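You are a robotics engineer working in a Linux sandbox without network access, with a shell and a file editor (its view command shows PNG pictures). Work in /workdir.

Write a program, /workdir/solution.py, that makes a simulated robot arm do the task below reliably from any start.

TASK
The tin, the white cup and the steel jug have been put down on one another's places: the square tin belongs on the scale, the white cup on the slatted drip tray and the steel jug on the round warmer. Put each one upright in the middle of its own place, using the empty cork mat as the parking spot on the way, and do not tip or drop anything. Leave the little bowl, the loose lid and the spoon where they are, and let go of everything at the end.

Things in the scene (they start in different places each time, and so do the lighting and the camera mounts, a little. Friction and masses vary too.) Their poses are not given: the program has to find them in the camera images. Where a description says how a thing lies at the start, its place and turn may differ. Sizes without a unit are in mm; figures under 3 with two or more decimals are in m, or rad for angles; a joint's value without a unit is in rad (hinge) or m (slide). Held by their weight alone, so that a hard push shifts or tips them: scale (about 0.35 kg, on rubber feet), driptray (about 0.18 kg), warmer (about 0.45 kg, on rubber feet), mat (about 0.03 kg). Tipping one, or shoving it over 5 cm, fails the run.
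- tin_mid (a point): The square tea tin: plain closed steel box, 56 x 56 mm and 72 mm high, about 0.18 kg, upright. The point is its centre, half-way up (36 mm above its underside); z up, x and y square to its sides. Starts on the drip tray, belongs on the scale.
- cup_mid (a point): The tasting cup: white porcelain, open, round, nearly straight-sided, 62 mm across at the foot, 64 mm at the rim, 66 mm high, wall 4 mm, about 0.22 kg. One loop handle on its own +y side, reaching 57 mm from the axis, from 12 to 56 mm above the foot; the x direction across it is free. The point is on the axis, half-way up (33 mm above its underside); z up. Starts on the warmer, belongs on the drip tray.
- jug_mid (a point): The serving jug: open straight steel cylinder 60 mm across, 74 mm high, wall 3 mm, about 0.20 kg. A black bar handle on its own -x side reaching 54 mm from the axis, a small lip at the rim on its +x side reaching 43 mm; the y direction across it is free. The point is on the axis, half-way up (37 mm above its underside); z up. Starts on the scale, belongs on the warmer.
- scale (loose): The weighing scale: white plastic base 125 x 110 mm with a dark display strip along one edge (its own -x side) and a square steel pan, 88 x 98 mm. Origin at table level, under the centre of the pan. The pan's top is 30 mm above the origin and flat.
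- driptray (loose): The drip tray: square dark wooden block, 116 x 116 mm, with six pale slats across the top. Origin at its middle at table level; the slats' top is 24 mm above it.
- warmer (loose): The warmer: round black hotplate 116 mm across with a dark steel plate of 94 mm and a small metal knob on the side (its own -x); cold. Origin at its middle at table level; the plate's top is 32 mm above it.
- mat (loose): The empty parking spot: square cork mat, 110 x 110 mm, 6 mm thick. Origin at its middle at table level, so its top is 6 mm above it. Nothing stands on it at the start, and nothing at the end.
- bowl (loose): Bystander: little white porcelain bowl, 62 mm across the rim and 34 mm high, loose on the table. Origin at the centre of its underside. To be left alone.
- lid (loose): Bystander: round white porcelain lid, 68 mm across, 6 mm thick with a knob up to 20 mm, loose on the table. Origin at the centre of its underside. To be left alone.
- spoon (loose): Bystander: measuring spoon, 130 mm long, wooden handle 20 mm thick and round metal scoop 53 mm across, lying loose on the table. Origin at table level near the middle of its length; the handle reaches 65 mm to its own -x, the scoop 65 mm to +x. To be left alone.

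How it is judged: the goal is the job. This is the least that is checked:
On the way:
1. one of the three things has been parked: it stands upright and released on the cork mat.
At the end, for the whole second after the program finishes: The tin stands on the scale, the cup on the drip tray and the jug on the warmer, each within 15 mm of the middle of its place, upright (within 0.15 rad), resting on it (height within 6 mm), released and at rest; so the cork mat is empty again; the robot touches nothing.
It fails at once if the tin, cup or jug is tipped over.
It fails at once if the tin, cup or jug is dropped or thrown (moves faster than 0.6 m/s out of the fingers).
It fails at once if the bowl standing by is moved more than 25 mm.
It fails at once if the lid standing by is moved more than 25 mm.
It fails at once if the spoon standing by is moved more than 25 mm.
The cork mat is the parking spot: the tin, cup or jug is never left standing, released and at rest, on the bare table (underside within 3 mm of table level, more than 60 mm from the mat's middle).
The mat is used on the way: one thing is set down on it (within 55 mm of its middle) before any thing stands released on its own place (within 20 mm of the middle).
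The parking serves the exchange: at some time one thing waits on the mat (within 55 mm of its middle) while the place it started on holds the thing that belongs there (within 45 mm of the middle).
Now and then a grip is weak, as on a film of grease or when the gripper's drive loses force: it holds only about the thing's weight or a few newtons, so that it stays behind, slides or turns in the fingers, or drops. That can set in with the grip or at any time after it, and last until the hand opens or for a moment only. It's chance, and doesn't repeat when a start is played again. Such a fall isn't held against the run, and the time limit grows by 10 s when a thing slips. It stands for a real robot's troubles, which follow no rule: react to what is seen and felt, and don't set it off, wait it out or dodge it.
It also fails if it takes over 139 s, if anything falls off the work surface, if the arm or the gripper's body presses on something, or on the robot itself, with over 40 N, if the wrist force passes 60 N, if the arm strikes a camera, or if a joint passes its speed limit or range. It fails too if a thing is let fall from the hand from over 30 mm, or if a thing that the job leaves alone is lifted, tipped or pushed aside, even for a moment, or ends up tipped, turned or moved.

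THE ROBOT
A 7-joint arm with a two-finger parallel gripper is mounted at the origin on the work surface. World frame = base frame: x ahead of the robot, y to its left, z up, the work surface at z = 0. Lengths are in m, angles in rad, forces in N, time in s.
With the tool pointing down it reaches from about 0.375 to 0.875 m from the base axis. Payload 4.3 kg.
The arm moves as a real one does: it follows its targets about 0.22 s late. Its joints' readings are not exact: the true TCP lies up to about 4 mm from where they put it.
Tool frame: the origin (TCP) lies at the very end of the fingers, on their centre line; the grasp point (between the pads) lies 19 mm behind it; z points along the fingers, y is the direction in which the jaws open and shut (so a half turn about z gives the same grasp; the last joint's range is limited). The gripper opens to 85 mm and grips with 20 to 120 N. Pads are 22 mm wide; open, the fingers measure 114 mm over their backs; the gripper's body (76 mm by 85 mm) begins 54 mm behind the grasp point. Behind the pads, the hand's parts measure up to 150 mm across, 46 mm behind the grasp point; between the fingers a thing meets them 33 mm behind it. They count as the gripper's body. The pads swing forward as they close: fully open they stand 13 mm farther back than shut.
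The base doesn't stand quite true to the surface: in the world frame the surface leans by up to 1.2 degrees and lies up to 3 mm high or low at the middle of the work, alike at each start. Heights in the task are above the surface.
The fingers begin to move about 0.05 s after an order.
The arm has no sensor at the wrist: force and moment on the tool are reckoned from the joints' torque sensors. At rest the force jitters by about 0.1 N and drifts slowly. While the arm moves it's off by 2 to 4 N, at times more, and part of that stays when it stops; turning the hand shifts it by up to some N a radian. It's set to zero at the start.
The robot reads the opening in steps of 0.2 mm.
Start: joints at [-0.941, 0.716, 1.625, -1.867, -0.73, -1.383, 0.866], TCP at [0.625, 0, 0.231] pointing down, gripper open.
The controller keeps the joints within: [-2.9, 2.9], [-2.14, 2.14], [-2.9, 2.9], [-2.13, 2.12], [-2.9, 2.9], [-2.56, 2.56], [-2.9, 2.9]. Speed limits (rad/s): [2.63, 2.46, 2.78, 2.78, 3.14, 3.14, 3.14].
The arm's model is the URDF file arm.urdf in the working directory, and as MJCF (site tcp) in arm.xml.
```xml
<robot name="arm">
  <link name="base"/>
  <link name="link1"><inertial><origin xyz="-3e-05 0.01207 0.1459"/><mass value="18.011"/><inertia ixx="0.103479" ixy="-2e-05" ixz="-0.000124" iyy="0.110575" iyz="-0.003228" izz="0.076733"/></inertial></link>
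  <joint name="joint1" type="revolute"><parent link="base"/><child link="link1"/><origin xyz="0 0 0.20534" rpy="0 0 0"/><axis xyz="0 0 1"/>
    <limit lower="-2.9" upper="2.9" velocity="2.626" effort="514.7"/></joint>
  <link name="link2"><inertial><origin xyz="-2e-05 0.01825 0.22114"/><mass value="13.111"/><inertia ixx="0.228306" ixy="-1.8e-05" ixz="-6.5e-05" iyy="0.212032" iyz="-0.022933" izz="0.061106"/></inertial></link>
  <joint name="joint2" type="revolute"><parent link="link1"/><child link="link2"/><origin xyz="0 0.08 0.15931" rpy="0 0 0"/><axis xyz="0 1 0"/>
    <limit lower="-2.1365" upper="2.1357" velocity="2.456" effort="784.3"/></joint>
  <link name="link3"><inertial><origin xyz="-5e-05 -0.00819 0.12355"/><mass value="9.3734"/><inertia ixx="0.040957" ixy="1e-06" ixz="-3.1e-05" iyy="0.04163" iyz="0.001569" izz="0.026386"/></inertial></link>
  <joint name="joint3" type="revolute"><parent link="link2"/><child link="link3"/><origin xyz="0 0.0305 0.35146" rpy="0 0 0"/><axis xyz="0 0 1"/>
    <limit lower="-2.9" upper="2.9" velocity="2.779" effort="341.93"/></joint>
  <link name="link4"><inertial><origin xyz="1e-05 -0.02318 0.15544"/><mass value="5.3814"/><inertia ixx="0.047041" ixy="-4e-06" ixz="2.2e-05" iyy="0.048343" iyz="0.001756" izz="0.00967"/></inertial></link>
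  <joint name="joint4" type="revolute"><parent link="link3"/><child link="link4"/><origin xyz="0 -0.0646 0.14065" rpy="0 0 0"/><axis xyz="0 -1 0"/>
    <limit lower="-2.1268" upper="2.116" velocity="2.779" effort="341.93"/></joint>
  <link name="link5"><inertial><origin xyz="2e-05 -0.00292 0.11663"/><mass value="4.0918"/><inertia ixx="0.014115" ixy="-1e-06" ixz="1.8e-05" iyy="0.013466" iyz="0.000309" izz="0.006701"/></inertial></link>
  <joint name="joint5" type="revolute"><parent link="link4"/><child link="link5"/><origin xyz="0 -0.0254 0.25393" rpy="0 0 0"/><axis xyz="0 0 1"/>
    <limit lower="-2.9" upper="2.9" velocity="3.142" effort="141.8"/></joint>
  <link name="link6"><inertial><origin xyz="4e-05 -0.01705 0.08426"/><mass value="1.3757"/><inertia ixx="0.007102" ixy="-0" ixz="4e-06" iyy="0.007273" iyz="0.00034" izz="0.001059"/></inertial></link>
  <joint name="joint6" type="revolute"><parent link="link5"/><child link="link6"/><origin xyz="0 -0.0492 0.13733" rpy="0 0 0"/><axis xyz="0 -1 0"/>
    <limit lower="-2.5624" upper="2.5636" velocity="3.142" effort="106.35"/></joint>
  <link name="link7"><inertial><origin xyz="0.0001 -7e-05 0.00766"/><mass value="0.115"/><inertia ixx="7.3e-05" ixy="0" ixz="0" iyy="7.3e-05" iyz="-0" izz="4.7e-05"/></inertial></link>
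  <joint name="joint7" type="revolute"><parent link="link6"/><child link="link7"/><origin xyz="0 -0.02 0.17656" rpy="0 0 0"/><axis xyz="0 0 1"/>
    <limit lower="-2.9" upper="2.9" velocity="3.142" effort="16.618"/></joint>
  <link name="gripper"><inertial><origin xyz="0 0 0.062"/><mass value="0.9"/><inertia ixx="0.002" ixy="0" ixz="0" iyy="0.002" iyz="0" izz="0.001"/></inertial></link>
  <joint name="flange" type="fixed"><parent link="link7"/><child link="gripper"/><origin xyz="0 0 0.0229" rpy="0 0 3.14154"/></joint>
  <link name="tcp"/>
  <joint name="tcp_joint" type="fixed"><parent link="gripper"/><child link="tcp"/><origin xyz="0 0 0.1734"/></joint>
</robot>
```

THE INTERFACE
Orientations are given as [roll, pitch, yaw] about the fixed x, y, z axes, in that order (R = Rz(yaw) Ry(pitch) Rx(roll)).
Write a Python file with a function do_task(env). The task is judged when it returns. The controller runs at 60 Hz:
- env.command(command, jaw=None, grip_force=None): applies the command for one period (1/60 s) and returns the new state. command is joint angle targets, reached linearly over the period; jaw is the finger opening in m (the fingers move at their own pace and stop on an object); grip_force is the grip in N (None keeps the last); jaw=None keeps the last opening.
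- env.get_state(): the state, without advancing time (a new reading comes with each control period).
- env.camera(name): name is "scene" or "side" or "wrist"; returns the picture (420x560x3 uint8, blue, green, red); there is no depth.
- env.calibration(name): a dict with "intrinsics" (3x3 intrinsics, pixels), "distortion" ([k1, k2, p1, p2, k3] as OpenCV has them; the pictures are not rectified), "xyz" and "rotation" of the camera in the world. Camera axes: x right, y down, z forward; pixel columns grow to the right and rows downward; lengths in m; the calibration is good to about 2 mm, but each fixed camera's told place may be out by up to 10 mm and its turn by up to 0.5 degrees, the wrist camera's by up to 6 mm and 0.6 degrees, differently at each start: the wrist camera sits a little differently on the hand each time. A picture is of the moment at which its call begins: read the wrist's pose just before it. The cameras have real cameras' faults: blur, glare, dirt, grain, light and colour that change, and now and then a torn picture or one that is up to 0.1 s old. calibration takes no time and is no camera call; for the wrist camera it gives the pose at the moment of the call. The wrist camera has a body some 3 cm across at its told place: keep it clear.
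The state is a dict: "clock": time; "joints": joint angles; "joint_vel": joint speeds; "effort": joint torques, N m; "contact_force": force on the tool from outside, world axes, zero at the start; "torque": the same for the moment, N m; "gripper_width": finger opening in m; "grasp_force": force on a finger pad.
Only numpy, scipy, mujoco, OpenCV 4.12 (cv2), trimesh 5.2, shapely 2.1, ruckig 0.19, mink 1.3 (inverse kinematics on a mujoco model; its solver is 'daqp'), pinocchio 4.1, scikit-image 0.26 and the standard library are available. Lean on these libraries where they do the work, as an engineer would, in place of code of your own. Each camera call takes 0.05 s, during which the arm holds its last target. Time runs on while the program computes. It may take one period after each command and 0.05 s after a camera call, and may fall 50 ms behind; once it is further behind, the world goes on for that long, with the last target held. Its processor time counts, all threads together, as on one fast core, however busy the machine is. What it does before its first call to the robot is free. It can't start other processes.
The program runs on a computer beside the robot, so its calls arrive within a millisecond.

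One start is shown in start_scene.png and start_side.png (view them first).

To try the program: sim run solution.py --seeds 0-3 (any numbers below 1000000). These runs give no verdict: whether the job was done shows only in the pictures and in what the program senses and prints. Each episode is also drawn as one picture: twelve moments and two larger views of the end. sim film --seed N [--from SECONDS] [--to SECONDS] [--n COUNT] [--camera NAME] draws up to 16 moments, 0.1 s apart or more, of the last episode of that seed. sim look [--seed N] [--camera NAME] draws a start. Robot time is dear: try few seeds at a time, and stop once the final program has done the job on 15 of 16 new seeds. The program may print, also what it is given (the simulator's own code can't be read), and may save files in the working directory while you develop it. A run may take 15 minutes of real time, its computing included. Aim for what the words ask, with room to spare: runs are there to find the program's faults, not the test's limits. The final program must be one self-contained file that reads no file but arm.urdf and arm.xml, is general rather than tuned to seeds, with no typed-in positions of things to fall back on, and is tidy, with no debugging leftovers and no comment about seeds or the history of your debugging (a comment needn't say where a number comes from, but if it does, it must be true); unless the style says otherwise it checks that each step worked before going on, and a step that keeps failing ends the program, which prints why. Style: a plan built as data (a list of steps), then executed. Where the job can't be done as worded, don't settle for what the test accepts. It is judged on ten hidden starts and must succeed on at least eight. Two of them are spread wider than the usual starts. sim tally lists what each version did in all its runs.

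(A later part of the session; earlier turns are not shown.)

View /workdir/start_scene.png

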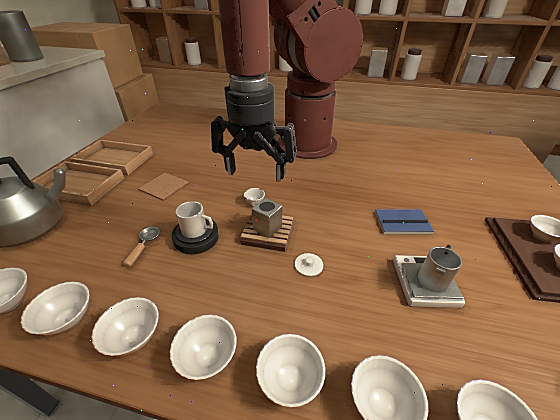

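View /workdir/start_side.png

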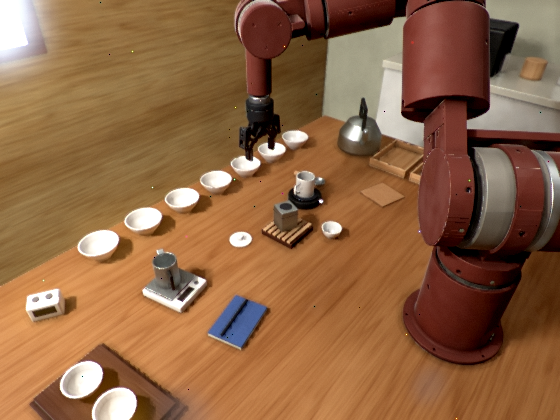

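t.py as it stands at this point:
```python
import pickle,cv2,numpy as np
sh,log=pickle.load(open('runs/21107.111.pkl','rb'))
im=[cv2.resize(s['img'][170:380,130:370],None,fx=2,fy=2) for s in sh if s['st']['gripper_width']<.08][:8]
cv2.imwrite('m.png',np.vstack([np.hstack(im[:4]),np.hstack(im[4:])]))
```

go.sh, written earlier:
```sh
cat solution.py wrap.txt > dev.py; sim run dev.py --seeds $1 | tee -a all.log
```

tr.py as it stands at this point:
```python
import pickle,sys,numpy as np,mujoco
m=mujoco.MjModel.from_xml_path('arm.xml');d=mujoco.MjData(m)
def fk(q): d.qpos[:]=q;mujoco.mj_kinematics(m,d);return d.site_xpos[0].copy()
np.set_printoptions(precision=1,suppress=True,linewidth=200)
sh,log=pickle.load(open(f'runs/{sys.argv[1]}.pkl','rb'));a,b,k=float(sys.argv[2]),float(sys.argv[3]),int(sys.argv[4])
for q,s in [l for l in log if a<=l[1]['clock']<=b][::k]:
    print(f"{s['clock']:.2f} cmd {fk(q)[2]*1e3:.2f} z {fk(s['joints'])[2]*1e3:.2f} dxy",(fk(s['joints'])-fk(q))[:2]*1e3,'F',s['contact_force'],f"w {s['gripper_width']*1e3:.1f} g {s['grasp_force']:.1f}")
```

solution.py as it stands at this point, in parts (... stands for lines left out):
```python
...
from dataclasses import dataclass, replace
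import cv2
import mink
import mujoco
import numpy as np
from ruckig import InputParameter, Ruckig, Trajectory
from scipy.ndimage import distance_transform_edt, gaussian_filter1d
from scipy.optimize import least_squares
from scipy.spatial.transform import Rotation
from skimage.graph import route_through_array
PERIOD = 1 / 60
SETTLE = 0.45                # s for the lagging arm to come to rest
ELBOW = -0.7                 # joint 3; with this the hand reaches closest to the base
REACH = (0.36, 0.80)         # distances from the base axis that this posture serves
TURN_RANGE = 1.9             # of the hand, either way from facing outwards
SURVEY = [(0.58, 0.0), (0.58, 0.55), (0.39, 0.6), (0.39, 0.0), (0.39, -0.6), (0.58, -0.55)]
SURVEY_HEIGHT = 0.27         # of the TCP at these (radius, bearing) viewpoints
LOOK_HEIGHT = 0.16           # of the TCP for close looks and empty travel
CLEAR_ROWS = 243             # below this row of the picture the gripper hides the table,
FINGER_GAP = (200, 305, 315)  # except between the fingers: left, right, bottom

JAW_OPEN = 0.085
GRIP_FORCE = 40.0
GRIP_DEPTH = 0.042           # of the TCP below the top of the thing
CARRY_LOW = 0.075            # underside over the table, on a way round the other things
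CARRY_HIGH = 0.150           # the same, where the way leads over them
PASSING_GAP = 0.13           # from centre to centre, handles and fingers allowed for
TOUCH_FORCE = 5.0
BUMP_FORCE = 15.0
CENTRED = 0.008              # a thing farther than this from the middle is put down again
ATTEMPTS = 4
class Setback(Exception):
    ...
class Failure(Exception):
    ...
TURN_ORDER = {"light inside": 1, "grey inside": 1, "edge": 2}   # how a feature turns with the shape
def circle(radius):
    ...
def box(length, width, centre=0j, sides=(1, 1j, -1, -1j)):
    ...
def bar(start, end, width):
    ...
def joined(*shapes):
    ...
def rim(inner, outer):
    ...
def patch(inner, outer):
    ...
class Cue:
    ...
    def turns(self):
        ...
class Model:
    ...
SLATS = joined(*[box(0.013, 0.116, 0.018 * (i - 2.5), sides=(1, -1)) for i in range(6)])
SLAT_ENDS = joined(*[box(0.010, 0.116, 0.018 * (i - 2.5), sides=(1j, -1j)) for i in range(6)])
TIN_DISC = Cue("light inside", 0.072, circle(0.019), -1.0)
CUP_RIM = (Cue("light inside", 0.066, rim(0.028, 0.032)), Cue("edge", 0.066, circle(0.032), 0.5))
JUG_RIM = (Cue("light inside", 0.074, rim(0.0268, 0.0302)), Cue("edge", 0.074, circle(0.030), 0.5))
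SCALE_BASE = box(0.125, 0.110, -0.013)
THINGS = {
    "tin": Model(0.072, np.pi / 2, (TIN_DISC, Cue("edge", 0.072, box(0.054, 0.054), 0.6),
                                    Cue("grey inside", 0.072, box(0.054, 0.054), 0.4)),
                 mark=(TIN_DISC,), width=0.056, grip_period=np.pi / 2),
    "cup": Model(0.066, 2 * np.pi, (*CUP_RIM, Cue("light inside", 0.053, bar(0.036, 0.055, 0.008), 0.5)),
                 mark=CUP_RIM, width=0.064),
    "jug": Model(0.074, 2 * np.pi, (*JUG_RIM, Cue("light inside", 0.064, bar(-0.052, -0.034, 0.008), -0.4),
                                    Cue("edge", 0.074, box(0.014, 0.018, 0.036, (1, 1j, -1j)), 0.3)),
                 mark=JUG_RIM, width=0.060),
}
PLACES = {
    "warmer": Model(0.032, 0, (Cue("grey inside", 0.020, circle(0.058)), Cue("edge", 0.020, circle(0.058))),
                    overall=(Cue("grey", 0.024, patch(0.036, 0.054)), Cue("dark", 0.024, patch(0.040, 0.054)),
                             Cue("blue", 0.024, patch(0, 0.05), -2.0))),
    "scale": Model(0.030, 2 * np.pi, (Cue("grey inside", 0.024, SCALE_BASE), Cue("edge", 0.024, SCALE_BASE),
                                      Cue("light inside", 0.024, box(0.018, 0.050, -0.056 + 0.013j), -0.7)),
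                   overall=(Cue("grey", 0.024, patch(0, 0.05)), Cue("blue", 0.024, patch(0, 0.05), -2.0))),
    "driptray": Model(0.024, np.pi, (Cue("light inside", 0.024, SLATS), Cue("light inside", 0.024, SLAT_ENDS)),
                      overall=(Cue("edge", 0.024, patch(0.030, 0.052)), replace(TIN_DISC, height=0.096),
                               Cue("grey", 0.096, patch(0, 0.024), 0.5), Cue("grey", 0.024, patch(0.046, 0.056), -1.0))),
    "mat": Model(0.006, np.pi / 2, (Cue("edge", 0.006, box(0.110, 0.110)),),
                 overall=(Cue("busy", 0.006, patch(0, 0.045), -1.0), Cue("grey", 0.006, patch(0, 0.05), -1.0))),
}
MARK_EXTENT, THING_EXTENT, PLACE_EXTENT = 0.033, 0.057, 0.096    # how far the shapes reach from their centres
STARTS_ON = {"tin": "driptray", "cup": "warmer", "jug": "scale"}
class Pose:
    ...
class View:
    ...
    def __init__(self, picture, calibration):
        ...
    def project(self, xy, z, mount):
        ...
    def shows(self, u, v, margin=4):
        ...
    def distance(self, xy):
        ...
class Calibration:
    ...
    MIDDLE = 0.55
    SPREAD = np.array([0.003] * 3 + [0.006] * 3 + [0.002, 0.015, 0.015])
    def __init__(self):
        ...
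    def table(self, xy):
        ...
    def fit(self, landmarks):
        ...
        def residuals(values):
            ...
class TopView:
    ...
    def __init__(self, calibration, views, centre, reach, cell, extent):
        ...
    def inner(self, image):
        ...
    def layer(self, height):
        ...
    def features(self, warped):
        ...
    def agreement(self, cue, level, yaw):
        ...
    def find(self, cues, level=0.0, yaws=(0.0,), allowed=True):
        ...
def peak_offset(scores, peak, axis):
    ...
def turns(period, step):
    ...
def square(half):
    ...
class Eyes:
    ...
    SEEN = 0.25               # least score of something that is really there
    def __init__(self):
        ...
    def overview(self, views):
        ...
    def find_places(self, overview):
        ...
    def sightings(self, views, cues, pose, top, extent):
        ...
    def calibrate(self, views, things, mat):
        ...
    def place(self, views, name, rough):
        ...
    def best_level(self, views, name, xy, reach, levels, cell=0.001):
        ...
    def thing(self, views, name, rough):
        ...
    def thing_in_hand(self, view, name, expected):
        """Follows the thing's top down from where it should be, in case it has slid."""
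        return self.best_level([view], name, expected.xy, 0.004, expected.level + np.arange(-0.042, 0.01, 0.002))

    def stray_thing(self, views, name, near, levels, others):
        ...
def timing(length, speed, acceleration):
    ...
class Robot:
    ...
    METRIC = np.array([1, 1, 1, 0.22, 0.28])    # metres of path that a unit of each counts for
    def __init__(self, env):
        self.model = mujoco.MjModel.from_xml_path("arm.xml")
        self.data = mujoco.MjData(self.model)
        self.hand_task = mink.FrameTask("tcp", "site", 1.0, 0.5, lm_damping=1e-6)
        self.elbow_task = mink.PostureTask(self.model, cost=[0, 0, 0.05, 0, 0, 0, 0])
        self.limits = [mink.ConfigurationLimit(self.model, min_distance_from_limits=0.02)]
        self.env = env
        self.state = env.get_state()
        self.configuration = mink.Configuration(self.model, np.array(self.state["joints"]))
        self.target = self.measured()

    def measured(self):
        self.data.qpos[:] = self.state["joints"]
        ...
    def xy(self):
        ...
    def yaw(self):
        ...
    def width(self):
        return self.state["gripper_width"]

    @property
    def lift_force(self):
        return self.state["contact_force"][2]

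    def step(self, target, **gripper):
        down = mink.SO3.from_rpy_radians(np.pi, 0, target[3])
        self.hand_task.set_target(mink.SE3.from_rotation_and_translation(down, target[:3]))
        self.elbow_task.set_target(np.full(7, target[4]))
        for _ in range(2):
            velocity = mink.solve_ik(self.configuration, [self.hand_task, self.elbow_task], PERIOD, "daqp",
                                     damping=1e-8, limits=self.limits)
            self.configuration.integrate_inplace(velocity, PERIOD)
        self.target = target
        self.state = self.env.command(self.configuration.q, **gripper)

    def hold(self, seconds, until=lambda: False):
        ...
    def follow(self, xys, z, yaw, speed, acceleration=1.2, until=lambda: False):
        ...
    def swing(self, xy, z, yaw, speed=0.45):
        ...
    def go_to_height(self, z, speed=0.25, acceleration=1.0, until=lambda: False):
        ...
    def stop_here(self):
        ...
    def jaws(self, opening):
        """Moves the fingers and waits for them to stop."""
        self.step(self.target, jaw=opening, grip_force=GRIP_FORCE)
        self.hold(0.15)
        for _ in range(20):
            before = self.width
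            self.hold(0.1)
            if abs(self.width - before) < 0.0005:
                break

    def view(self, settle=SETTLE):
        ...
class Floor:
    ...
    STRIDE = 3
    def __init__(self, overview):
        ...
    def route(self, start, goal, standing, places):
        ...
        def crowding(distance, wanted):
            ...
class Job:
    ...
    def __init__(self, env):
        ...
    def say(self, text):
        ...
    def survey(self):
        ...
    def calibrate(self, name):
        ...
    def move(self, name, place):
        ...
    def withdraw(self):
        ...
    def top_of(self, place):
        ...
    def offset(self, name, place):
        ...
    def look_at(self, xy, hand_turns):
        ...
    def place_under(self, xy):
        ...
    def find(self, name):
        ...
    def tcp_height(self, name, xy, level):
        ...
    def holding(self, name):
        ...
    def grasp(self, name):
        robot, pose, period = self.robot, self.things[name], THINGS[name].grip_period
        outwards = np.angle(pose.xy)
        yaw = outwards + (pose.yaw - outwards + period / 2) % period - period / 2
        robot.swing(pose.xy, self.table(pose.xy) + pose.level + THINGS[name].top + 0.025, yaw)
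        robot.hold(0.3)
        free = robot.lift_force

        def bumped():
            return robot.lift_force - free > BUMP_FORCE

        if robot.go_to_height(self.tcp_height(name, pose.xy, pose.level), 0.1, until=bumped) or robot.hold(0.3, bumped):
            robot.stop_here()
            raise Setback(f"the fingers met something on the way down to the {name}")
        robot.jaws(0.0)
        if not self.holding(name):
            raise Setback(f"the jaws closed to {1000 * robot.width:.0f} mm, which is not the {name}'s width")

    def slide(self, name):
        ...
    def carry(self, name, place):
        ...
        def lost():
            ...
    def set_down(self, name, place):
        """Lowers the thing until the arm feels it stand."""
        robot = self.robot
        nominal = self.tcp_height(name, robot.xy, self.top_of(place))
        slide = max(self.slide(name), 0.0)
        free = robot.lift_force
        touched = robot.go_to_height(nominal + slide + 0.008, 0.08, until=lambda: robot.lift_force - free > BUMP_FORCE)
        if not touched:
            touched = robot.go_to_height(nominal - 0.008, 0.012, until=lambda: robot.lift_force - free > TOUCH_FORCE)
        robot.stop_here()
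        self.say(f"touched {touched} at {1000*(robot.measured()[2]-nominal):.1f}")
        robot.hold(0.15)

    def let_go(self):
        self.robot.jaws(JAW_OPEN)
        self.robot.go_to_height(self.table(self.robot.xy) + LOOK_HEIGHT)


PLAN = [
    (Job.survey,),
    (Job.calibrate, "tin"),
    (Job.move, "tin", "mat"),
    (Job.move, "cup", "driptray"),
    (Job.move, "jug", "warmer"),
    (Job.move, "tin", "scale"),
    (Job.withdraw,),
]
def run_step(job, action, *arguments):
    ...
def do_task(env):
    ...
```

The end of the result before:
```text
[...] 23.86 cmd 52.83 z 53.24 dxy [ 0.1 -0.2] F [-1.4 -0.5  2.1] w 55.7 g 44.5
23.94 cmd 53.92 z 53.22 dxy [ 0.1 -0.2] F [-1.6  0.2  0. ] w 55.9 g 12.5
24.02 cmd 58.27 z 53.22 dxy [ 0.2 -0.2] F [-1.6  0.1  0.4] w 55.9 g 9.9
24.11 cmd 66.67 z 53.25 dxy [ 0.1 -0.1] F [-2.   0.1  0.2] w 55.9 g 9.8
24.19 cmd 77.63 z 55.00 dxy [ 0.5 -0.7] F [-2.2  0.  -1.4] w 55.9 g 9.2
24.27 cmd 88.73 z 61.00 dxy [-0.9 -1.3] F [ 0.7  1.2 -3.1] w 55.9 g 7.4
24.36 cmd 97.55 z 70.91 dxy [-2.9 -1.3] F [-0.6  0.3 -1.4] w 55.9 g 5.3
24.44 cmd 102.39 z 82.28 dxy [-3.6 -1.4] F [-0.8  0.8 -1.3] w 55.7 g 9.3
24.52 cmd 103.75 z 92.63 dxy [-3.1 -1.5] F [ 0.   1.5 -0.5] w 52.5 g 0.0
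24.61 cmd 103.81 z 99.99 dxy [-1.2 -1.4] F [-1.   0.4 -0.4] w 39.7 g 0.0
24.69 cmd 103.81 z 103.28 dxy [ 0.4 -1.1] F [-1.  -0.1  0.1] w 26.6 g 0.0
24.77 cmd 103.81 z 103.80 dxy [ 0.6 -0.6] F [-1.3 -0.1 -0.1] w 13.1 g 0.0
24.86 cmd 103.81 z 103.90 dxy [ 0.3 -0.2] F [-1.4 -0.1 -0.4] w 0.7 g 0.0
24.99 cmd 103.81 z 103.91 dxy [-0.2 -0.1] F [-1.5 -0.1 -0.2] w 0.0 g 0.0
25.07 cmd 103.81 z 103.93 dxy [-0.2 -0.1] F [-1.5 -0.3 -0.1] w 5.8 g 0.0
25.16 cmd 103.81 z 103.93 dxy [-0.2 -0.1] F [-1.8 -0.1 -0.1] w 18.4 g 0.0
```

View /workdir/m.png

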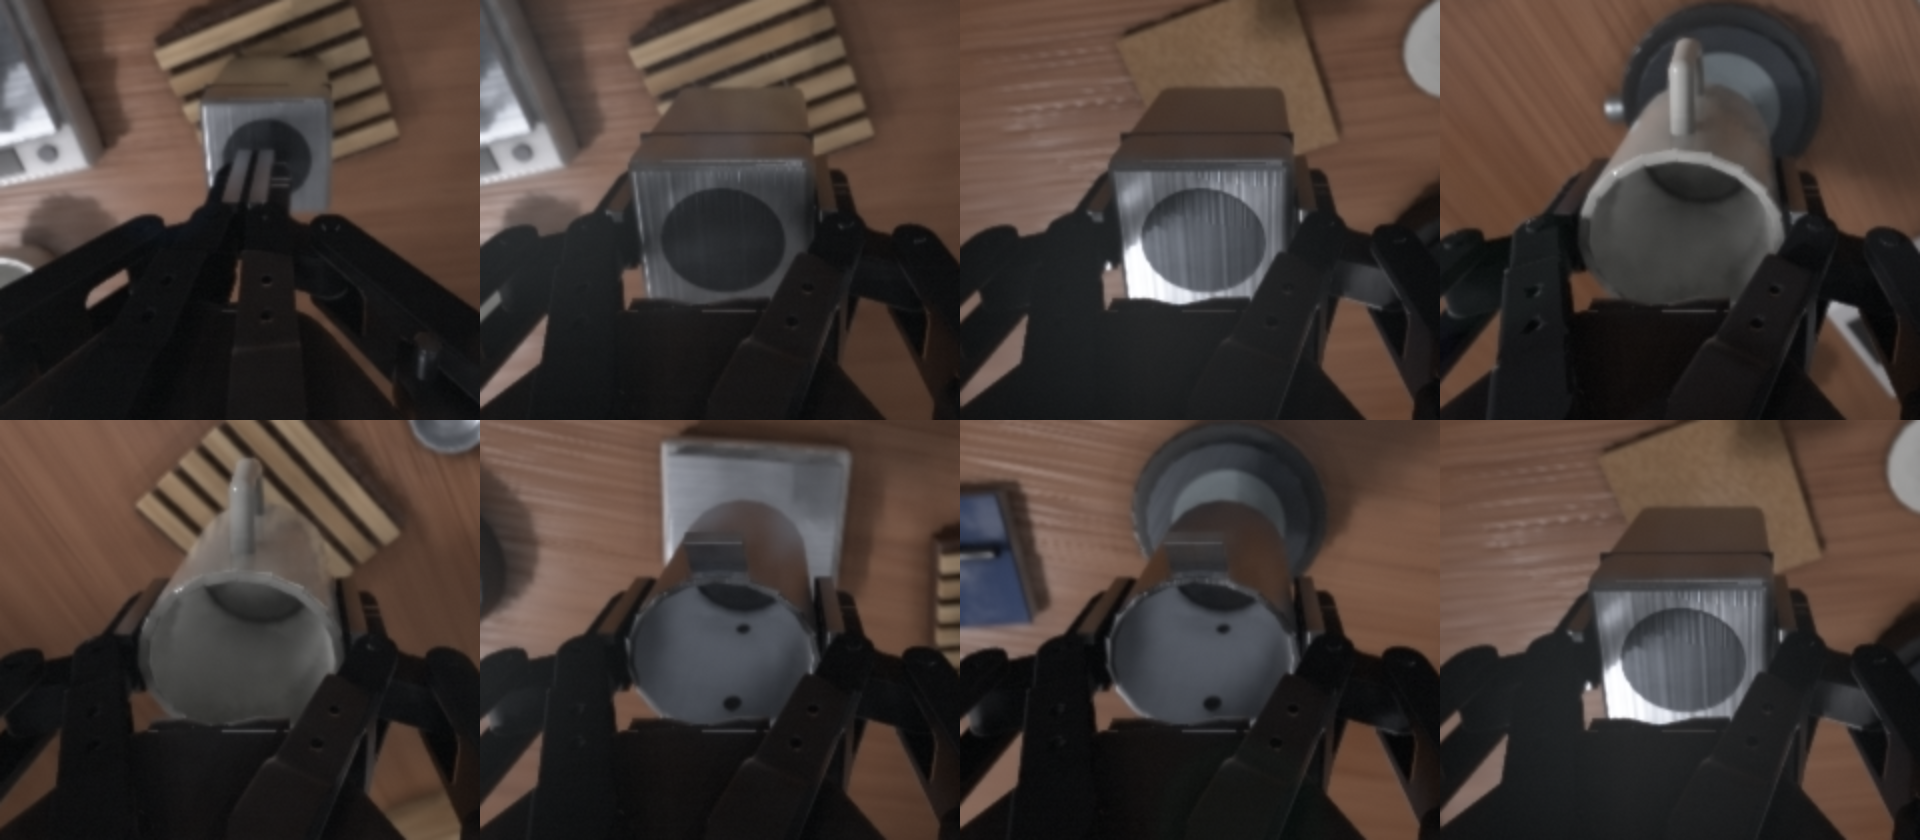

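```bash
cd /workdir; python tr.py 21107.323 23.7 25.4 4; cat > t.py <<'E'
import pickle,glob
from solution import *
R={}
for f in sorted(glob.glob('data/c_*')):
    sh,o=pickle.load(open(f,'rb'));V={}
    for s in sh: V.setdefault(s['tag'],[]).append(View(s['img'],s['cal']))
    e=Eyes();P=e.find_places(e.overview(V['survey']))
    T={n:Pose(P[p].xy,level=PLACES[p].top) for n,p in STARTS_ON.items()}
    e.calibrate(V['survey']+V['driptray'],T,P['mat'])
    for n,p in STARTS_ON.items():
        a=e.thing(V[p],n,T[n]);tv=TopView(e.calibration,V[p],a.xy,square(.001),.0005,.04)
        for ft in('light inside','edge'):
            R.setdefault((n,ft),[]).append([tv.agreement(Cue(ft,THINGS[n].top,circle(r)),a.level,0)[2,2] for r in (np.arange(24,35,.5)-(10 if n=='tin' else 0))*1e-3])
np.set_printoptions(precision=2,suppress=True,linewidth=220);print(np.arange(24,35,.5))
for k,v in R.items():print(k,np.mean(v,0))
E
python t.py
```

```text
23.70 cmd 53.07 z 54.27 dxy [-0.9 -0.1] F [ 5.1 -0.2  0.6] w 85.4 g 0.0
23.77 cmd 53.07 z 53.58 dxy [-0.7 -0.2] F [ 5.2 -0.1  0.4] w 85.4 g 0.0
23.83 cmd 53.07 z 53.52 dxy [-0.3 -0.2] F [ 4.9 -0.6  0.6] w 85.4 g 0.0
23.90 cmd 53.07 z 53.49 dxy [-0.1 -0.2] F [ 4.6 -0.4  0.4] w 85.4 g 0.0
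23.97 cmd 53.07 z 53.44 dxy [ 0.  -0.1] F [ 4.5 -0.7  0.3] w 77.7 g 0.0
24.03 cmd 53.07 z 53.45 dxy [ 0.1 -0.2] F [ 4.6 -0.7  0.5] w 68.7 g 0.0
24.10 cmd 53.07 z 53.40 dxy [ 0.1 -0.1] F [ 4.3 -0.8  0.4] w 59.0 g 0.0
24.17 cmd 53.07 z 53.58 dxy [ 0.2 -0.2] F [ 5.2  0.8 33.2] w 55.7 g 40.1
24.23 cmd 53.07 z 53.55 dxy [ 0.2 -0.2] F [ 5.6  1.2 34.4] w 55.7 g 40.2
24.30 cmd 53.07 z 53.53 dxy [ 0.2 -0.2] F [ 5.5  1.1 34.1] w 55.7 g 40.2
24.37 cmd 53.15 z 53.41 dxy [ 0.1 -0.1] F [ 4.7 -1.3 -1.3] w 55.7 g 44.9
24.43 cmd 54.18 z 53.47 dxy [ 0.1 -0.2] F [ 4.9 -1.1 -0.5] w 55.9 g 6.7
24.50 cmd 57.33 z 53.45 dxy [ 0.1 -0.2] F [ 5.  -1.1 -0.2] w 55.9 g 5.2
24.57 cmd 63.14 z 53.44 dxy [ 0.1 -0.2] F [ 4.9 -1.1 -0.3] w 55.9 g 5.0
24.63 cmd 71.14 z 53.81 dxy [ 0.3 -0.2] F [ 4.  -1.  -1.1] w 55.9 g 5.0
24.70 cmd 80.18 z 56.00 dxy [ 0.6 -0.7] F [ 5.5 -0.6 -1.2] w 55.9 g 4.6
24.77 cmd 88.99 z 61.10 dxy [-0.7 -1.1] F [ 5.  -1.2 -1.2] w 55.9 g 3.8
24.83 cmd 96.34 z 68.78 dxy [-2.5 -1. ] F [ 4.3 -0.3 -1.4] w 55.9 g 2.9
24.90 cmd 101.21 z 77.80 dxy [-3.4 -1.2] F [ 4.7 -1.  -1.9] w 55.9 g 4.4
24.97 cmd 103.50 z 86.77 dxy [-3.4 -1.2] F [ 3.8 -1.1 -1.4] w 55.9 g 4.9
25.03 cmd 104.05 z 94.65 dxy [-2.5 -1.5] F [ 3.4 -1.3 -1. ] w 49.9 g 0.0
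25.10 cmd 104.07 z 100.35 dxy [-1.  -1.8] F [ 4.1 -0.9 -0.8] w 39.4 g 0.0
25.17 cmd 104.07 z 103.29 dxy [ 0.2 -1.7] F [ 4.9 -0.  -0.3] w 29.0 g 0.0
25.23 cmd 104.07 z 103.95 dxy [ 0.5 -1.3] F [5.2 0.3 0. ] w 18.4 g 0.0
25.30 cmd 104.07 z 104.09 dxy [ 0.3 -0.8] F [ 5.3 -0.2 -0.3] w 7.5 g 0.0
25.37 cmd 104.07 z 104.15 dxy [ 0.1 -0.5] F [ 5.2 -1.1 -0.5] w 0.2 g 0.0
[24.  24.5 25.  25.5 26.  26.5 27.  27.5 28.  28.5 29.  29.5 30.  30.5 31.  31.5 32.  32.5 33.  33.5 34.  34.5]
('tin', 'light inside') [ 0.01 -0.01 -0.06 -0.19 -0.41 -0.57 -0.73 -0.82 -0.86 -0.88 -0.87 -0.84 -0.77 -0.67 -0.55 -0.36 -0.18 -0.05  0.05  0.11  0.17  0.22]
('tin', 'edge') [0.   0.01 0.02 0.07 0.22 0.39 0.65 0.83 0.9  0.92 0.91 0.87 0.74 0.53 0.34 0.13 0.05 0.05 0.09 0.14 0.21 0.27]
('cup', 'light inside') [-0.13 -0.17 -0.25 -0.38 -0.52 -0.62 -0.7  -0.74 -0.74 -0.68 -0.5  -0.17  0.34  0.68  0.8   0.83  0.84  0.82  0.76  0.69  0.54  0.39]
('cup', 'edge') [0.04 0.05 0.08 0.19 0.35 0.48 0.61 0.68 0.7  0.64 0.49 0.39 0.48 0.69 0.81 0.85 0.85 0.82 0.75 0.67 0.53 0.42]
('jug', 'light inside') [-0.26 -0.41 -0.57 -0.69 -0.76 -0.79 -0.79 -0.71 -0.4   0.16  0.48  0.57  0.56  0.5   0.4   0.27  0.16  0.06 -0.01 -0.05 -0.06 -0.06]
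('jug', 'edge') [0.1  0.22 0.4  0.61 0.73 0.79 0.8  0.71 0.51 0.44 0.57 0.62 0.6  0.51 0.38 0.27 0.21 0.17 0.14 0.12 0.1  0.08]
```

```bash
cd /workdir; cat > ed.py <<'E'
s=open('solution.py').read()
def rep(a,b):
    global s
    assert s.count(a)>=1,a
    s=s.replace(a,b)
def span(a,b,new):
    global s
    i=s.index(a);j=s.index(b,i);s=s[:i]+new+s[j:]
def save(): open('solution.py','w').write(s)
E
python - <<'E'
exec(open('ed.py').read())
rep("GRIP_FORCE = 40.0\n","GRIP_FORCE = 20.0            # light, so that the pads give way before the stiff arm can press hard\nGRIP_LIMIT = 120.0\n")
rep("expected.xy, 0.004, expected.level + np.arange(-0.042, 0.01, 0.002))","expected.xy, 0.002, expected.level + np.arange(-0.042, 0.008, 0.0015))")
rep('''        self.target = self.measured()

''','''        self.target = self.measured()
        self.jaw, self.grip_force, self.gripping = JAW_OPEN, GRIP_FORCE, False

''')
rep("def step(self, target, **gripper):","def step(self, target):")
rep('''        self.state = self.env.command(self.configuration.q, **gripper)
''','''        if self.gripping:
            self.keep_grip()
        self.state = self.env.command(self.configuration.q, jaw=self.jaw, grip_force=self.grip_force)

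    def keep_grip(self):
        """Orders more force while the pads feel too little, and less again once they feel too much."""
        felt = max(self.state["grasp_force"], 1.0) / GRIP_FORCE
        if not 0.7 < felt < 1.3:
            self.grip_force = float(np.clip(self.grip_force / felt ** 0.5, GRIP_FORCE, GRIP_LIMIT))
''')
rep('''        self.step(self.target, jaw=opening, grip_force=GRIP_FORCE)
''','''        self.jaw, self.grip_force, self.gripping = opening, GRIP_FORCE, False
''')
rep('''which is not the {name}'s width")
''','''which is not the {name}'s width")
        robot.gripping = True
''')
rep('''nominal + slide + 0.008, 0.08,''','''nominal + slide + 0.006, 0.08,''')
rep('''nominal - 0.008, 0.012,''','''nominal - 0.008, 0.008,''')
rep('''        robot.hold(0.15)

    def let_go''','''
    def let_go''')
save()
E
sed -i 's/s.log.append((np.array(q),st))/st=dict(st,**k);s.log.append((np.array(q),st))/' wrap.txt
sed -i "s/g {s\['grasp_force'\]:.1f}/g {s['grasp_force']:.1f} \/{s.get('grip_force',0):.0f}/" tr.py
sh go.sh 20-23
```

```text
seed 20: ran (88.88 s, 3.77 s of it while the program computed)
  peaks (forces smoothed over 0.04 s; joint_speed as a share of its limit): {'wrist_N': 35.96, 'joint_speed': 0.67}
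  printed:
    REC 21377.393
      10.4 s  warmer at 0.451+0.119j, score 0.51
      10.4 s  scale at 0.595+0.257j, score 0.52
      10.4 s  driptray at 0.549-0.228j, score 0.33
      10.4 s  mat at 0.385-0.309j, score 0.23
      17.5 s  calibrated to 0.07 px
      20.8 s  tin 0.5502-0.2356j 0.52 0.85 driptray dz 0.0 0.5493-0.2276j 0.59
      25.3 s  in hand -0 -0.1-0.7j 0.72 w 0.0559
      27.0 s  in hand 6 -0.5+2.0j 0.83 w 0.0557
      29.1 s  touched True at 5.6
      33.4 s  tin 0.3860-0.3085j 0.52 0.85 mat dz 2.5 0.3850-0.3101j 0.51
      33.4 s  the tin stands on the mat, 1.9 mm from its middle
      37.4 s  cup 0.4521+0.1100j 1.52 0.81 warmer dz 1.5 0.4505+0.1164j 0.65
      42.1 s  in hand 6 -0.8-2.0j 0.33 w 0.0620
      44.5 s  in hand 6 -0.9-2.0j 0.31 w 0.0620
      46.9 s  touched True at 1.5
      51.5 s  cup 0.5502-0.2278j 1.52 0.77 driptray dz -1.5 0.5488-0.2275j 0.52
      51.5 s  the cup stands on the driptray, 1.4 mm from its middle
      55.7 s  jug 0.5975+0.2543j 5.80 0.53 scale dz 0.0 0.5965+0.2585j 0.68
      60.5 s  in hand -0 1.0+0.1j 0.26 w 0.0607
      62.5 s  in hand 3 0.6+2.0j 0.28 w 0.0607
      64.5 s  touched True at 0.5
      68.3 s  jug 0.4504+0.1174j 5.80 0.72 warmer dz 1.5 0.4504+0.1165j 0.64
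      68.3 s  the jug stands on the warmer, 0.9 mm from its middle
      72.5 s  tin 0.3860-0.3084j 0.52 0.85 mat dz 2.5 0.3850-0.3100j 0.52
      76.6 s  in hand -0 0.1-0.9j 0.73 w 0.0559
      80.2 s  in hand -0 -0.0-0.9j 0.71 w 0.0559
      81.6 s  touched True at 2.3
      86.0 s  tin 0.5957+0.2597j 0.52 0.68 scale dz 0.0 0.5968+0.2585j 0.69
      86.0 s  the tin stands on the scale, 1.7 mm from its middle
      87.5 s  done
seed 21: ran (99.97 s, 4.07 s of it while the program computed)
  peaks (forces smoothed over 0.04 s; joint_speed as a share of its limit): {'wrist_N': 45.72, 'joint_speed': 0.65}
  printed:
    REC 21377.239
      10.4 s  warmer at 0.676+0.012j, score 0.55
      10.4 s  scale at 0.434+0.089j, score 0.51
      10.4 s  driptray at 0.557+0.260j, score 0.30
      10.4 s  mat at 0.408-0.229j, score 0.19
      19.0 s  calibrated to 0.08 px
      22.3 s  tin 0.5599+0.2554j 1.44 0.84 driptray dz 0.0 0.5527+0.2607j 0.54
      27.1 s  in hand 4 0.0-0.0j 0.89 w 0.0557
      30.4 s  in hand 4 -0.1-0.0j 0.90 w 0.0557
      33.0 s  touched True at 6.9
      37.3 s  tin 0.4084-0.2293j 1.44 0.85 mat dz 1.5 0.4067-0.2270j 0.60
      37.3 s  the tin stands on the mat, 2.9 mm from its middle
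      41.1 s  cup 0.6731+0.0056j 1.68 0.81 warmer dz 0.0 0.6708+0.0150j 0.65
      46.0 s  in hand 4 0.8+2.0j 0.36 w 0.0620
      49.4 s  in hand 4 0.4+2.0j 0.33 w 0.0620
      51.8 s  touched True at 0.0
      56.3 s  cup 0.5536+0.2610j 1.68 0.81 driptray dz 0.0 0.5528+0.2607j 0.53
      56.3 s  the cup stands on the driptray, 0.8 mm from its middle
      59.8 s  jug 0.4374+0.0883j 5.60 0.59 scale dz 0.0 0.4321+0.0890j 0.72
      63.6 s  in hand -0 0.3+0.4j 0.34 w 0.0607
      65.7 s  in hand -0 0.2+0.3j 0.38 w 0.0607
      67.5 s  touched True at -0.5
      71.3 s  jug 0.6716+0.0155j 5.60 0.72 warmer dz 0.0 0.6712+0.0147j 0.62
      71.3 s  the jug stands on the warmer, 0.9 mm from its middle
      75.3 s  tin 0.4084-0.2293j 1.44 0.85 mat dz 1.5 0.4067-0.2270j 0.62
      79.7 s  in hand -6 -1.3-1.3j 0.35 w 0.0000
      81.1 s  move tin scale, attempt 1: the tin stayed behind
      84.1 s  tin 0.4075-0.2319j 1.44 0.85 mat dz 1.5 0.4068-0.2270j 0.63
      88.5 s  in hand 1 -1.0+0.7j 0.78 w 0.0559
      90.9 s  in hand 3 -2.0+1.0j 0.78 w 0.0559
      92.8 s  touched True at 1.5
      97.1 s  tin 0.4311+0.0900j 1.44 0.73 scale dz 1.5 0.4325+0.0889j 0.71
      97.1 s  the tin stands on the scale, 1.9 mm from its middle
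      98.5 s  done
seed 22: ran (89.51 s, 3.41 s of it while the program computed)
  peaks (forces smoothed over 0.04 s; joint_speed as a share of its limit): {'wrist_N': 36.63, 'joint_speed': 0.66}
  printed:
    REC 21377.393
      10.4 s  warmer at 0.477+0.140j, score 0.50
      10.4 s  scale at 0.546-0.077j, score 0.51
      10.4 s  driptray at 0.516-0.262j, score 0.33
      10.4 s  mat at 0.622+0.289j, score 0.23
      17.5 s  calibrated to 0.16 px
      20.7 s  tin 0.5152-0.2593j 1.48 0.84 driptray dz 0.0 0.5180-0.2646j 0.54
      24.7 s  in hand 1 -1.1+0.3j 0.72 w 0.0559
      29.4 s  in hand 1 -1.0+0.2j 0.72 w 0.0559
      31.3 s  touched True at 2.5
      35.5 s  tin 0.6210+0.2895j 1.48 0.85 mat dz 1.5 0.6217+0.2897j 0.54
      35.5 s  the tin stands on the mat, 0.7 mm from its middle
      38.9 s  cup 0.4702+0.1428j 1.12 0.81 warmer dz 1.5 0.4752+0.1404j 0.59
      43.3 s  in hand -0 -2.0-0.3j 0.34 w 0.0620
      47.8 s  in hand -0 -2.0+0.2j 0.27 w 0.0620
      49.8 s  touched True at -1.4
      54.2 s  cup 0.5180-0.2646j 1.12 0.70 driptray dz -1.5 0.5177-0.2645j 0.54
      54.2 s  the cup stands on the driptray, 0.3 mm from its middle
      57.8 s  jug 0.5542-0.0758j 0.20 0.51 scale dz 0.0 0.5482-0.0774j 0.69
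      61.8 s  in hand 1 -1.1+0.7j 0.27 w 0.0607
      63.7 s  in hand 1 -1.3+1.0j 0.30 w 0.0607
      65.5 s  touched True at 1.3
      69.7 s  jug 0.4744+0.1401j 0.28 0.67 warmer dz 1.5 0.4755+0.1406j 0.64
      69.7 s  the jug stands on the warmer, 1.2 mm from its middle
      73.3 s  tin 0.6210+0.2894j 1.48 0.85 mat dz 1.5 0.6217+0.2897j 0.55
      77.3 s  in hand 1 -1.2+0.3j 0.71 w 0.0559
      80.4 s  in hand 1 -1.2+0.4j 0.72 w 0.0559
      82.1 s  touched True at 1.1
      86.5 s  tin 0.5472-0.0767j 1.48 0.69 scale dz 0.0 0.5480-0.0772j 0.71
      86.5 s  the tin stands on the scale, 1.0 mm from its middle
      88.0 s  done
seed 23: ran (89.3 s, 3.83 s of it while the program computed)
  peaks (forces smoothed over 0.04 s; joint_speed as a share of its limit): {'wrist_N': 29.03, 'joint_speed': 0.64}
  printed:
    REC 21377.431
      10.4 s  warmer at 0.610-0.341j, score 0.49
      10.4 s  scale at 0.412+0.119j, score 0.50
      10.4 s  driptray at 0.567+0.257j, score 0.30
      10.4 s  mat at 0.546-0.113j, score 0.19
      18.7 s  calibrated to 0.11 px
      21.9 s  tin 0.5681+0.2612j 0.00 0.82 driptray dz 0.0 0.5642+0.2588j 0.57
      26.2 s  in hand 1 -1.0+0.2j 0.66 w 0.0561
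      28.7 s  in hand 1 -1.0+0.2j 0.66 w 0.0561
      30.7 s  touched True at 1.2
      35.2 s  tin 0.5463-0.1129j 0.00 0.84 mat dz 0.0 0.5481-0.1112j 0.52
      35.2 s  the tin stands on the mat, 2.5 mm from its middle
      38.6 s  cup 0.6137-0.3349j 0.88 0.76 warmer dz 0.0 0.6110-0.3394j 0.59
      42.6 s  in hand 3 -2.0+0.4j 0.25 w 0.0620
      46.2 s  in hand 3 -2.0-0.3j 0.29 w 0.0620
      48.5 s  touched True at -0.6
      52.7 s  cup 0.5645+0.2589j 0.88 0.74 driptray dz 0.0 0.5642+0.2587j 0.55
      52.7 s  the cup stands on the driptray, 0.4 mm from its middle
      56.2 s  jug 0.4187+0.1154j 0.00 0.58 scale dz 0.0 0.4140+0.1216j 0.68
      60.6 s  in hand 3 -2.0+2.0j 0.32 w 0.0607
      64.4 s  in hand 6 -2.0+1.2j 0.34 w 0.0603
      66.3 s  touched True at 4.0
      70.4 s  jug 0.6110-0.3400j 0.08 0.73 warmer dz 0.0 0.6113-0.3396j 0.60
      70.4 s  the jug stands on the warmer, 0.5 mm from its middle
      74.1 s  tin 0.5463-0.1129j 0.00 0.84 mat dz 0.0 0.5481-0.1111j 0.54
      78.3 s  in hand -0 -0.4+0.2j 0.63 w 0.0561
      80.4 s  in hand -0 -0.4+0.2j 0.63 w 0.0561
      82.0 s  touched True at 1.2
      86.3 s  tin 0.4131+0.1223j 0.00 0.68 scale dz 0.0 0.4142+0.1216j 0.67
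      86.3 s  the tin stands on the scale, 1.3 mm from its middle
      87.8 s  done
seed 20 drawn, picture: /workdir/pics/film_22_20.png
seed 21 drawn, picture: /workdir/pics/film_22_21.png
seed 22 drawn, picture: /workdir/pics/film_22_22.png
seed 23 drawn, picture: /workdir/pics/film_22_23.png
4 run
```

View /workdir/pics/film_22_21.png

```bash
cd /workdir; cat > ev.py <<'E'
import pickle,sys,numpy as np
for t in sys.argv[1:]:
    sh,log=pickle.load(open(t,'rb'));S=[l[1] for l in log];print(t)
    def spans(c):
        o=[];
        for s in S:
            if c(s):
                if o and s['clock']-o[-1][-1]['clock']<.3:o[-1].append(s)
                else:o.append([s])
        return o
    for o in spans(lambda s:s['grip_force']>20.5):print(f"  weak {o[0]['clock']:.2f}-{o[-1]['clock']:.2f} cmd max {max(s['grip_force'] for s in o):.0f} felt {min(s['grasp_force'] for s in o):.1f}..{max(s['grasp_force'] for s in o):.1f} med {np.median([s['grasp_force'] for s in o]):.1f}")
    print('  F',[f"{o[0]['clock']:.1f}:{max(np.linalg.norm(s['contact_force']) for s in o):.0f}" for o in spans(lambda s:np.linalg.norm(s['contact_force'])>12)])
E
python ev.py runs/21377*; python tr.py 21377.239 78.2 79.4 3;  python tr.py 21377.239 25.6 27.1 4; python tr.py 21377.239 32.85 33.2 1
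```

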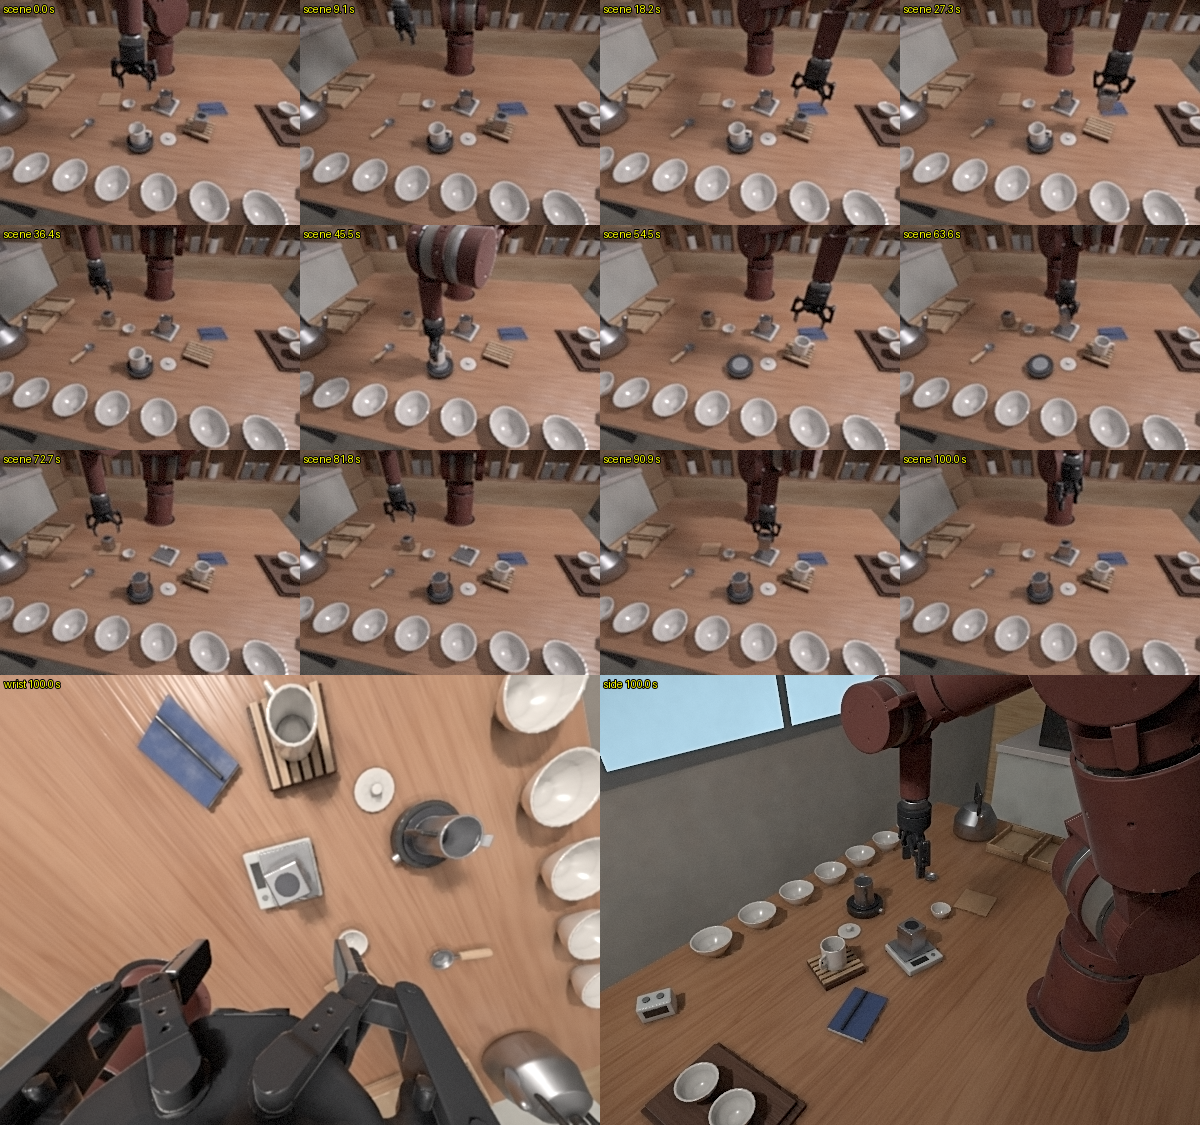

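```text
runs/21377.239.pkl
  weak 78.84-79.69 cmd max 120 felt 0.0..14.0 med 0.0
  F ['25.4:21', '33.0:61', '44.8:16', '51.7:42', '62.5:21', '67.5:31', '78.3:18', '87.1:28', '92.8:45']
runs/21377.393.pkl
  F ['24.0:26', '29.1:44', '40.9:23', '46.9:43', '59.4:19', '64.5:53', '75.2:28', '81.6:44']
runs/21377.431.pkl
  F ['24.9:26', '30.7:37', '41.5:22', '48.5:41', '59.5:23', '66.4:23', '76.9:25', '82.0:37']
78.21 cmd 37.09 z 37.36 dxy [-0.   0.2] F [ 0.2 -0.2  0.9] w 70.4 g 0.0 /20
78.26 cmd 37.09 z 37.31 dxy [-0.1  0.2] F [ 0.3 -0.3  0.9] w 63.4 g 0.0 /20
78.31 cmd 37.09 z 37.36 dxy [0.  0.1] F [-0.8 -7.2  5.5] w 56.1 g 2.9 /20
78.36 cmd 37.09 z 37.41 dxy [0.  0.1] F [ 1.6  3.  10.4] w 55.9 g 23.6 /20
78.41 cmd 37.09 z 37.44 dxy [-0.1  0. ] F [0.8 1.7 4.5] w 55.9 g 22.9 /20
78.46 cmd 37.09 z 37.41 dxy [-0.  0.] F [0.3 1.5 4.4] w 55.9 g 22.9 /20
78.51 cmd 37.09 z 37.43 dxy [-0.  0.] F [0.8 0.9 2.4] w 55.9 g 22.7 /20
78.56 cmd 37.30 z 37.43 dxy [-0. -0.] F [0.9 1.2 2.8] w 55.9 g 22.7 /20
78.61 cmd 38.20 z 37.42 dxy [ 0. -0.] F [0.8 1.1 2.7] w 55.9 g 22.7 /20
78.66 cmd 40.32 z 37.45 dxy [ 0. -0.] F [0.9 0.8 0.7] w 55.9 g 16.4 /20
78.71 cmd 43.93 z 37.43 dxy [0. 0.] F [0.9 0.8 0.7] w 55.9 g 14.6 /20
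78.76 cmd 49.03 z 37.46 dxy [0. 0.] F [ 0.5  0.6 -0.1] w 55.9 g 14.3 /20
78.81 cmd 55.44 z 38.00 dxy [ 0.1 -0.2] F [ 1.   0.4 -2.2] w 55.9 g 14.0 /20
78.86 cmd 62.64 z 39.77 dxy [-0.1 -1.1] F [ 2.3  1.5 -2.5] w 55.9 g 13.2 /29
78.91 cmd 70.13 z 43.14 dxy [-0.7 -2.6] F [ 2.1  0.4 -3. ] w 55.9 g 11.7 /58
78.96 cmd 77.62 z 48.10 dxy [-1.5 -3.2] F [ 1.3  0.6 -2.1] w 55.9 g 9.8 /120
79.01 cmd 84.92 z 54.38 dxy [-2.  -3.2] F [ 0.5  0.1 -1.7] w 55.9 g 7.8 /120
79.06 cmd 91.52 z 61.48 dxy [-1.7 -3. ] F [ 0.6  0.1 -2.5] w 55.7 g 12.3 /120
79.11 cmd 96.90 z 68.89 dxy [-1.2 -2.9] F [ 0.6  0.6 -2.5] w 55.4 g 13.9 /120
79.16 cmd 100.79 z 76.27 dxy [-1.  -2.7] F [ 1.6  0.1 -0.4] w 53.2 g 0.0 /120
79.21 cmd 103.18 z 83.24 dxy [-1.1 -2.4] F [ 0.8 -0.5 -0.3] w 45.5 g 0.0 /120
79.26 cmd 104.28 z 89.48 dxy [-1.3 -2.1] F [ 1.   0.1 -1.2] w 37.8 g 0.0 /120
79.31 cmd 104.58 z 94.65 dxy [-1.7 -1.7] F [ 0.7  0.2 -1.4] w 30.0 g 0.0 /120
79.36 cmd 104.59 z 98.53 dxy [-2.  -1.1] F [ 1.  -0.2  0.6] w 22.0 g 0.0 /120
25.60 cmd 57.28 z 57.52 dxy [ 0.2 -0. ] F [ 0.6  0.5 16.9] w 55.9 g 21.2 /20
25.67 cmd 58.73 z 57.53 dxy [0.3 0.1] F [ 0.7  0.6 17. ] w 55.9 g 21.2 /20
25.73 cmd 62.54 z 57.54 dxy [ 0.3 -0. ] F [ 0.6  0.5 16.9] w 55.9 g 21.2 /20
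25.80 cmd 69.02 z 57.51 dxy [ 0.2 -0. ] F [ 0.9 -0.1 13.4] w 55.9 g 20.8 /20
25.87 cmd 77.76 z 58.09 dxy [0.4 0.3] F [-0.1  0.6 -2. ] w 55.9 g 21.7 /20
25.93 cmd 87.61 z 60.78 dxy [0.9 0.1] F [ 1.1  0.5 -3.7] w 55.9 g 21.7 /20
26.00 cmd 97.61 z 66.44 dxy [-0.2 -1.5] F [ 1.1  0.4 -3.6] w 55.9 g 21.7 /20
26.07 cmd 107.61 z 74.83 dxy [-1.7 -2.9] F [ 0.7  0.5 -3.2] w 55.7 g 22.3 /20
26.13 cmd 117.61 z 84.70 dxy [-2.3 -3.7] F [ 0.3  0.3 -3.4] w 55.7 g 29.1 /20
26.20 cmd 127.61 z 95.60 dxy [-1.8 -3.4] F [ 1.1  0.  -2.9] w 55.7 g 29.1 /20
26.27 cmd 137.61 z 106.77 dxy [-0.6 -2.6] F [ 0.5 -0.2 -3.8] w 55.7 g 29.1 /20
26.33 cmd 147.61 z 117.53 dxy [ 0.7 -1.8] F [ 0.4 -0.1 -2.7] w 55.7 g 29.1 /20
26.40 cmd 157.60 z 127.54 dxy [ 1.3 -1.4] F [ 1.1 -1.1 -3. ] w 55.7 g 29.1 /20
26.47 cmd 167.04 z 137.01 dxy [ 1.2 -1. ] F [ 1.   0.1 -3.4] w 55.7 g 29.1 /20
26.53 cmd 174.75 z 146.33 dxy [ 0.6 -0.9] F [ 1.4  0.9 -3.6] w 55.7 g 29.1 /20
26.60 cmd 179.87 z 155.67 dxy [ 0.2 -0.6] F [ 1.3 -0.1 -3.4] w 55.7 g 29.1 /20
26.67 cmd 182.38 z 164.53 dxy [ 0.2 -0.3] F [ 0.6  0.4 -3. ] w 55.7 g 29.1 /20
26.73 cmd 183.05 z 172.21 dxy [0.5 0.2] F [ 1.4 -0.4 -3.1] w 55.7 g 29.1 /20
26.80 cmd 183.07 z 177.78 dxy [0.9 0.5] F [ 1.4  0.6 -2. ] w 55.7 g 29.1 /20
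26.87 cmd 183.07 z 180.89 dxy [0.9 0.6] F [ 1.3  0.8 -3.1] w 55.7 g 29.1 /20
26.93 cmd 183.07 z 181.95 dxy [0.6 0.4] F [ 1.3  0.3 -2.8] w 55.7 g 29.1 /20
27.00 cmd 183.07 z 181.96 dxy [ 0. -0.] F [ 1.2  0.5 -3.4] w 55.7 g 29.1 /20
27.07 cmd 183.07 z 181.92 dxy [-0.3 -0. ] F [ 0.8  0.9 -2.8] w 55.7 g 29.1 /20
32.85 cmd 42.23 z 44.68 dxy [0.7 0.3] F [ 0.5  0.2 -0.5] w 55.7 g 29.1 /20
32.87 cmd 42.10 z 44.51 dxy [0.6 0.3] F [ 0.7  0.3 -0.2] w 55.7 g 29.1 /20
32.88 cmd 41.97 z 44.26 dxy [0.6 0.3] F [ 0.8  0.3 -0.1] w 55.7 g 29.1 /20
32.90 cmd 41.83 z 44.06 dxy [0.5 0.3] F [ 1.1  0.5 -0.4] w 55.7 g 29.1 /20
32.92 cmd 41.70 z 43.83 dxy [0.4 0.3] F [ 0.8  0.2 -0.1] w 55.7 g 29.1 /20
32.93 cmd 41.57 z 43.61 dxy [0.4 0.3] F [1.2 0.2 0.3] w 55.7 g 29.1 /20
32.95 cmd 41.43 z 43.39 dxy [0.3 0.3] F [1.1 0.4 0.5] w 55.7 g 29.1 /20
32.97 cmd 41.30 z 43.19 dxy [0.3 0.3] F [0.7 0.4 0.4] w 55.7 g 29.1 /20
32.98 cmd 41.17 z 43.00 dxy [0.2 0.3] F [1.1 0.6 0.2] w 55.7 g 29.1 /20
33.00 cmd 41.03 z 42.79 dxy [0.2 0.3] F [0.9 0.7 0. ] w 55.7 g 29.1 /20
33.02 cmd 40.90 z 42.65 dxy [0.1 0.2] F [ 5.1  0.8 15.4] w 55.7 g 31.0 /20
33.03 cmd 42.65 z 42.50 dxy [0.1 0.2] F [ 8.7  3.2 36.1] w 55.7 g 33.4 /20
33.05 cmd 42.65 z 42.45 dxy [0.1 0.2] F [11.7  6.5 55.1] w 55.7 g 35.5 /20
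33.07 cmd 42.65 z 42.42 dxy [0.1 0.1] F [12.9  8.2 59.4] w 55.7 g 36.1 /20
33.08 cmd 42.65 z 42.43 dxy [0.1 0.1] F [11.8 10.1 58.2] w 55.7 g 36.1 /20
33.10 cmd 42.65 z 42.28 dxy [-0.1  0. ] F [-1.2  0.9  0.5] w 57.1 g 0.0 /20
33.12 cmd 42.65 z 42.33 dxy [-0.  -0.1] F [ 0.8 -0.8  0.8] w 59.3 g 0.0 /20
33.13 cmd 42.65 z 42.29 dxy [-0.  -0.1] F [ 1.  -0.2  1.3] w 61.5 g 0.0 /20
33.15 cmd 42.65 z 42.28 dxy [-0.  -0.2] F [ 0.5 -0.1  0.2] w 63.9 g 0.0 /20
33.17 cmd 42.65 z 42.26 dxy [-0.  -0.2] F [ 1.1 -0.1  0.7] w 66.3 g 0.0 /20
33.18 cmd 42.65 z 42.26 dxy [-0.  -0.3] F [ 1.  -0.1  0.7] w 68.5 g 0.0 /20
33.20 cmd 42.65 z 42.26 dxy [-0.  -0.2] F [ 0.8 -0.   0.4] w 70.9 g 0.0 /20
```

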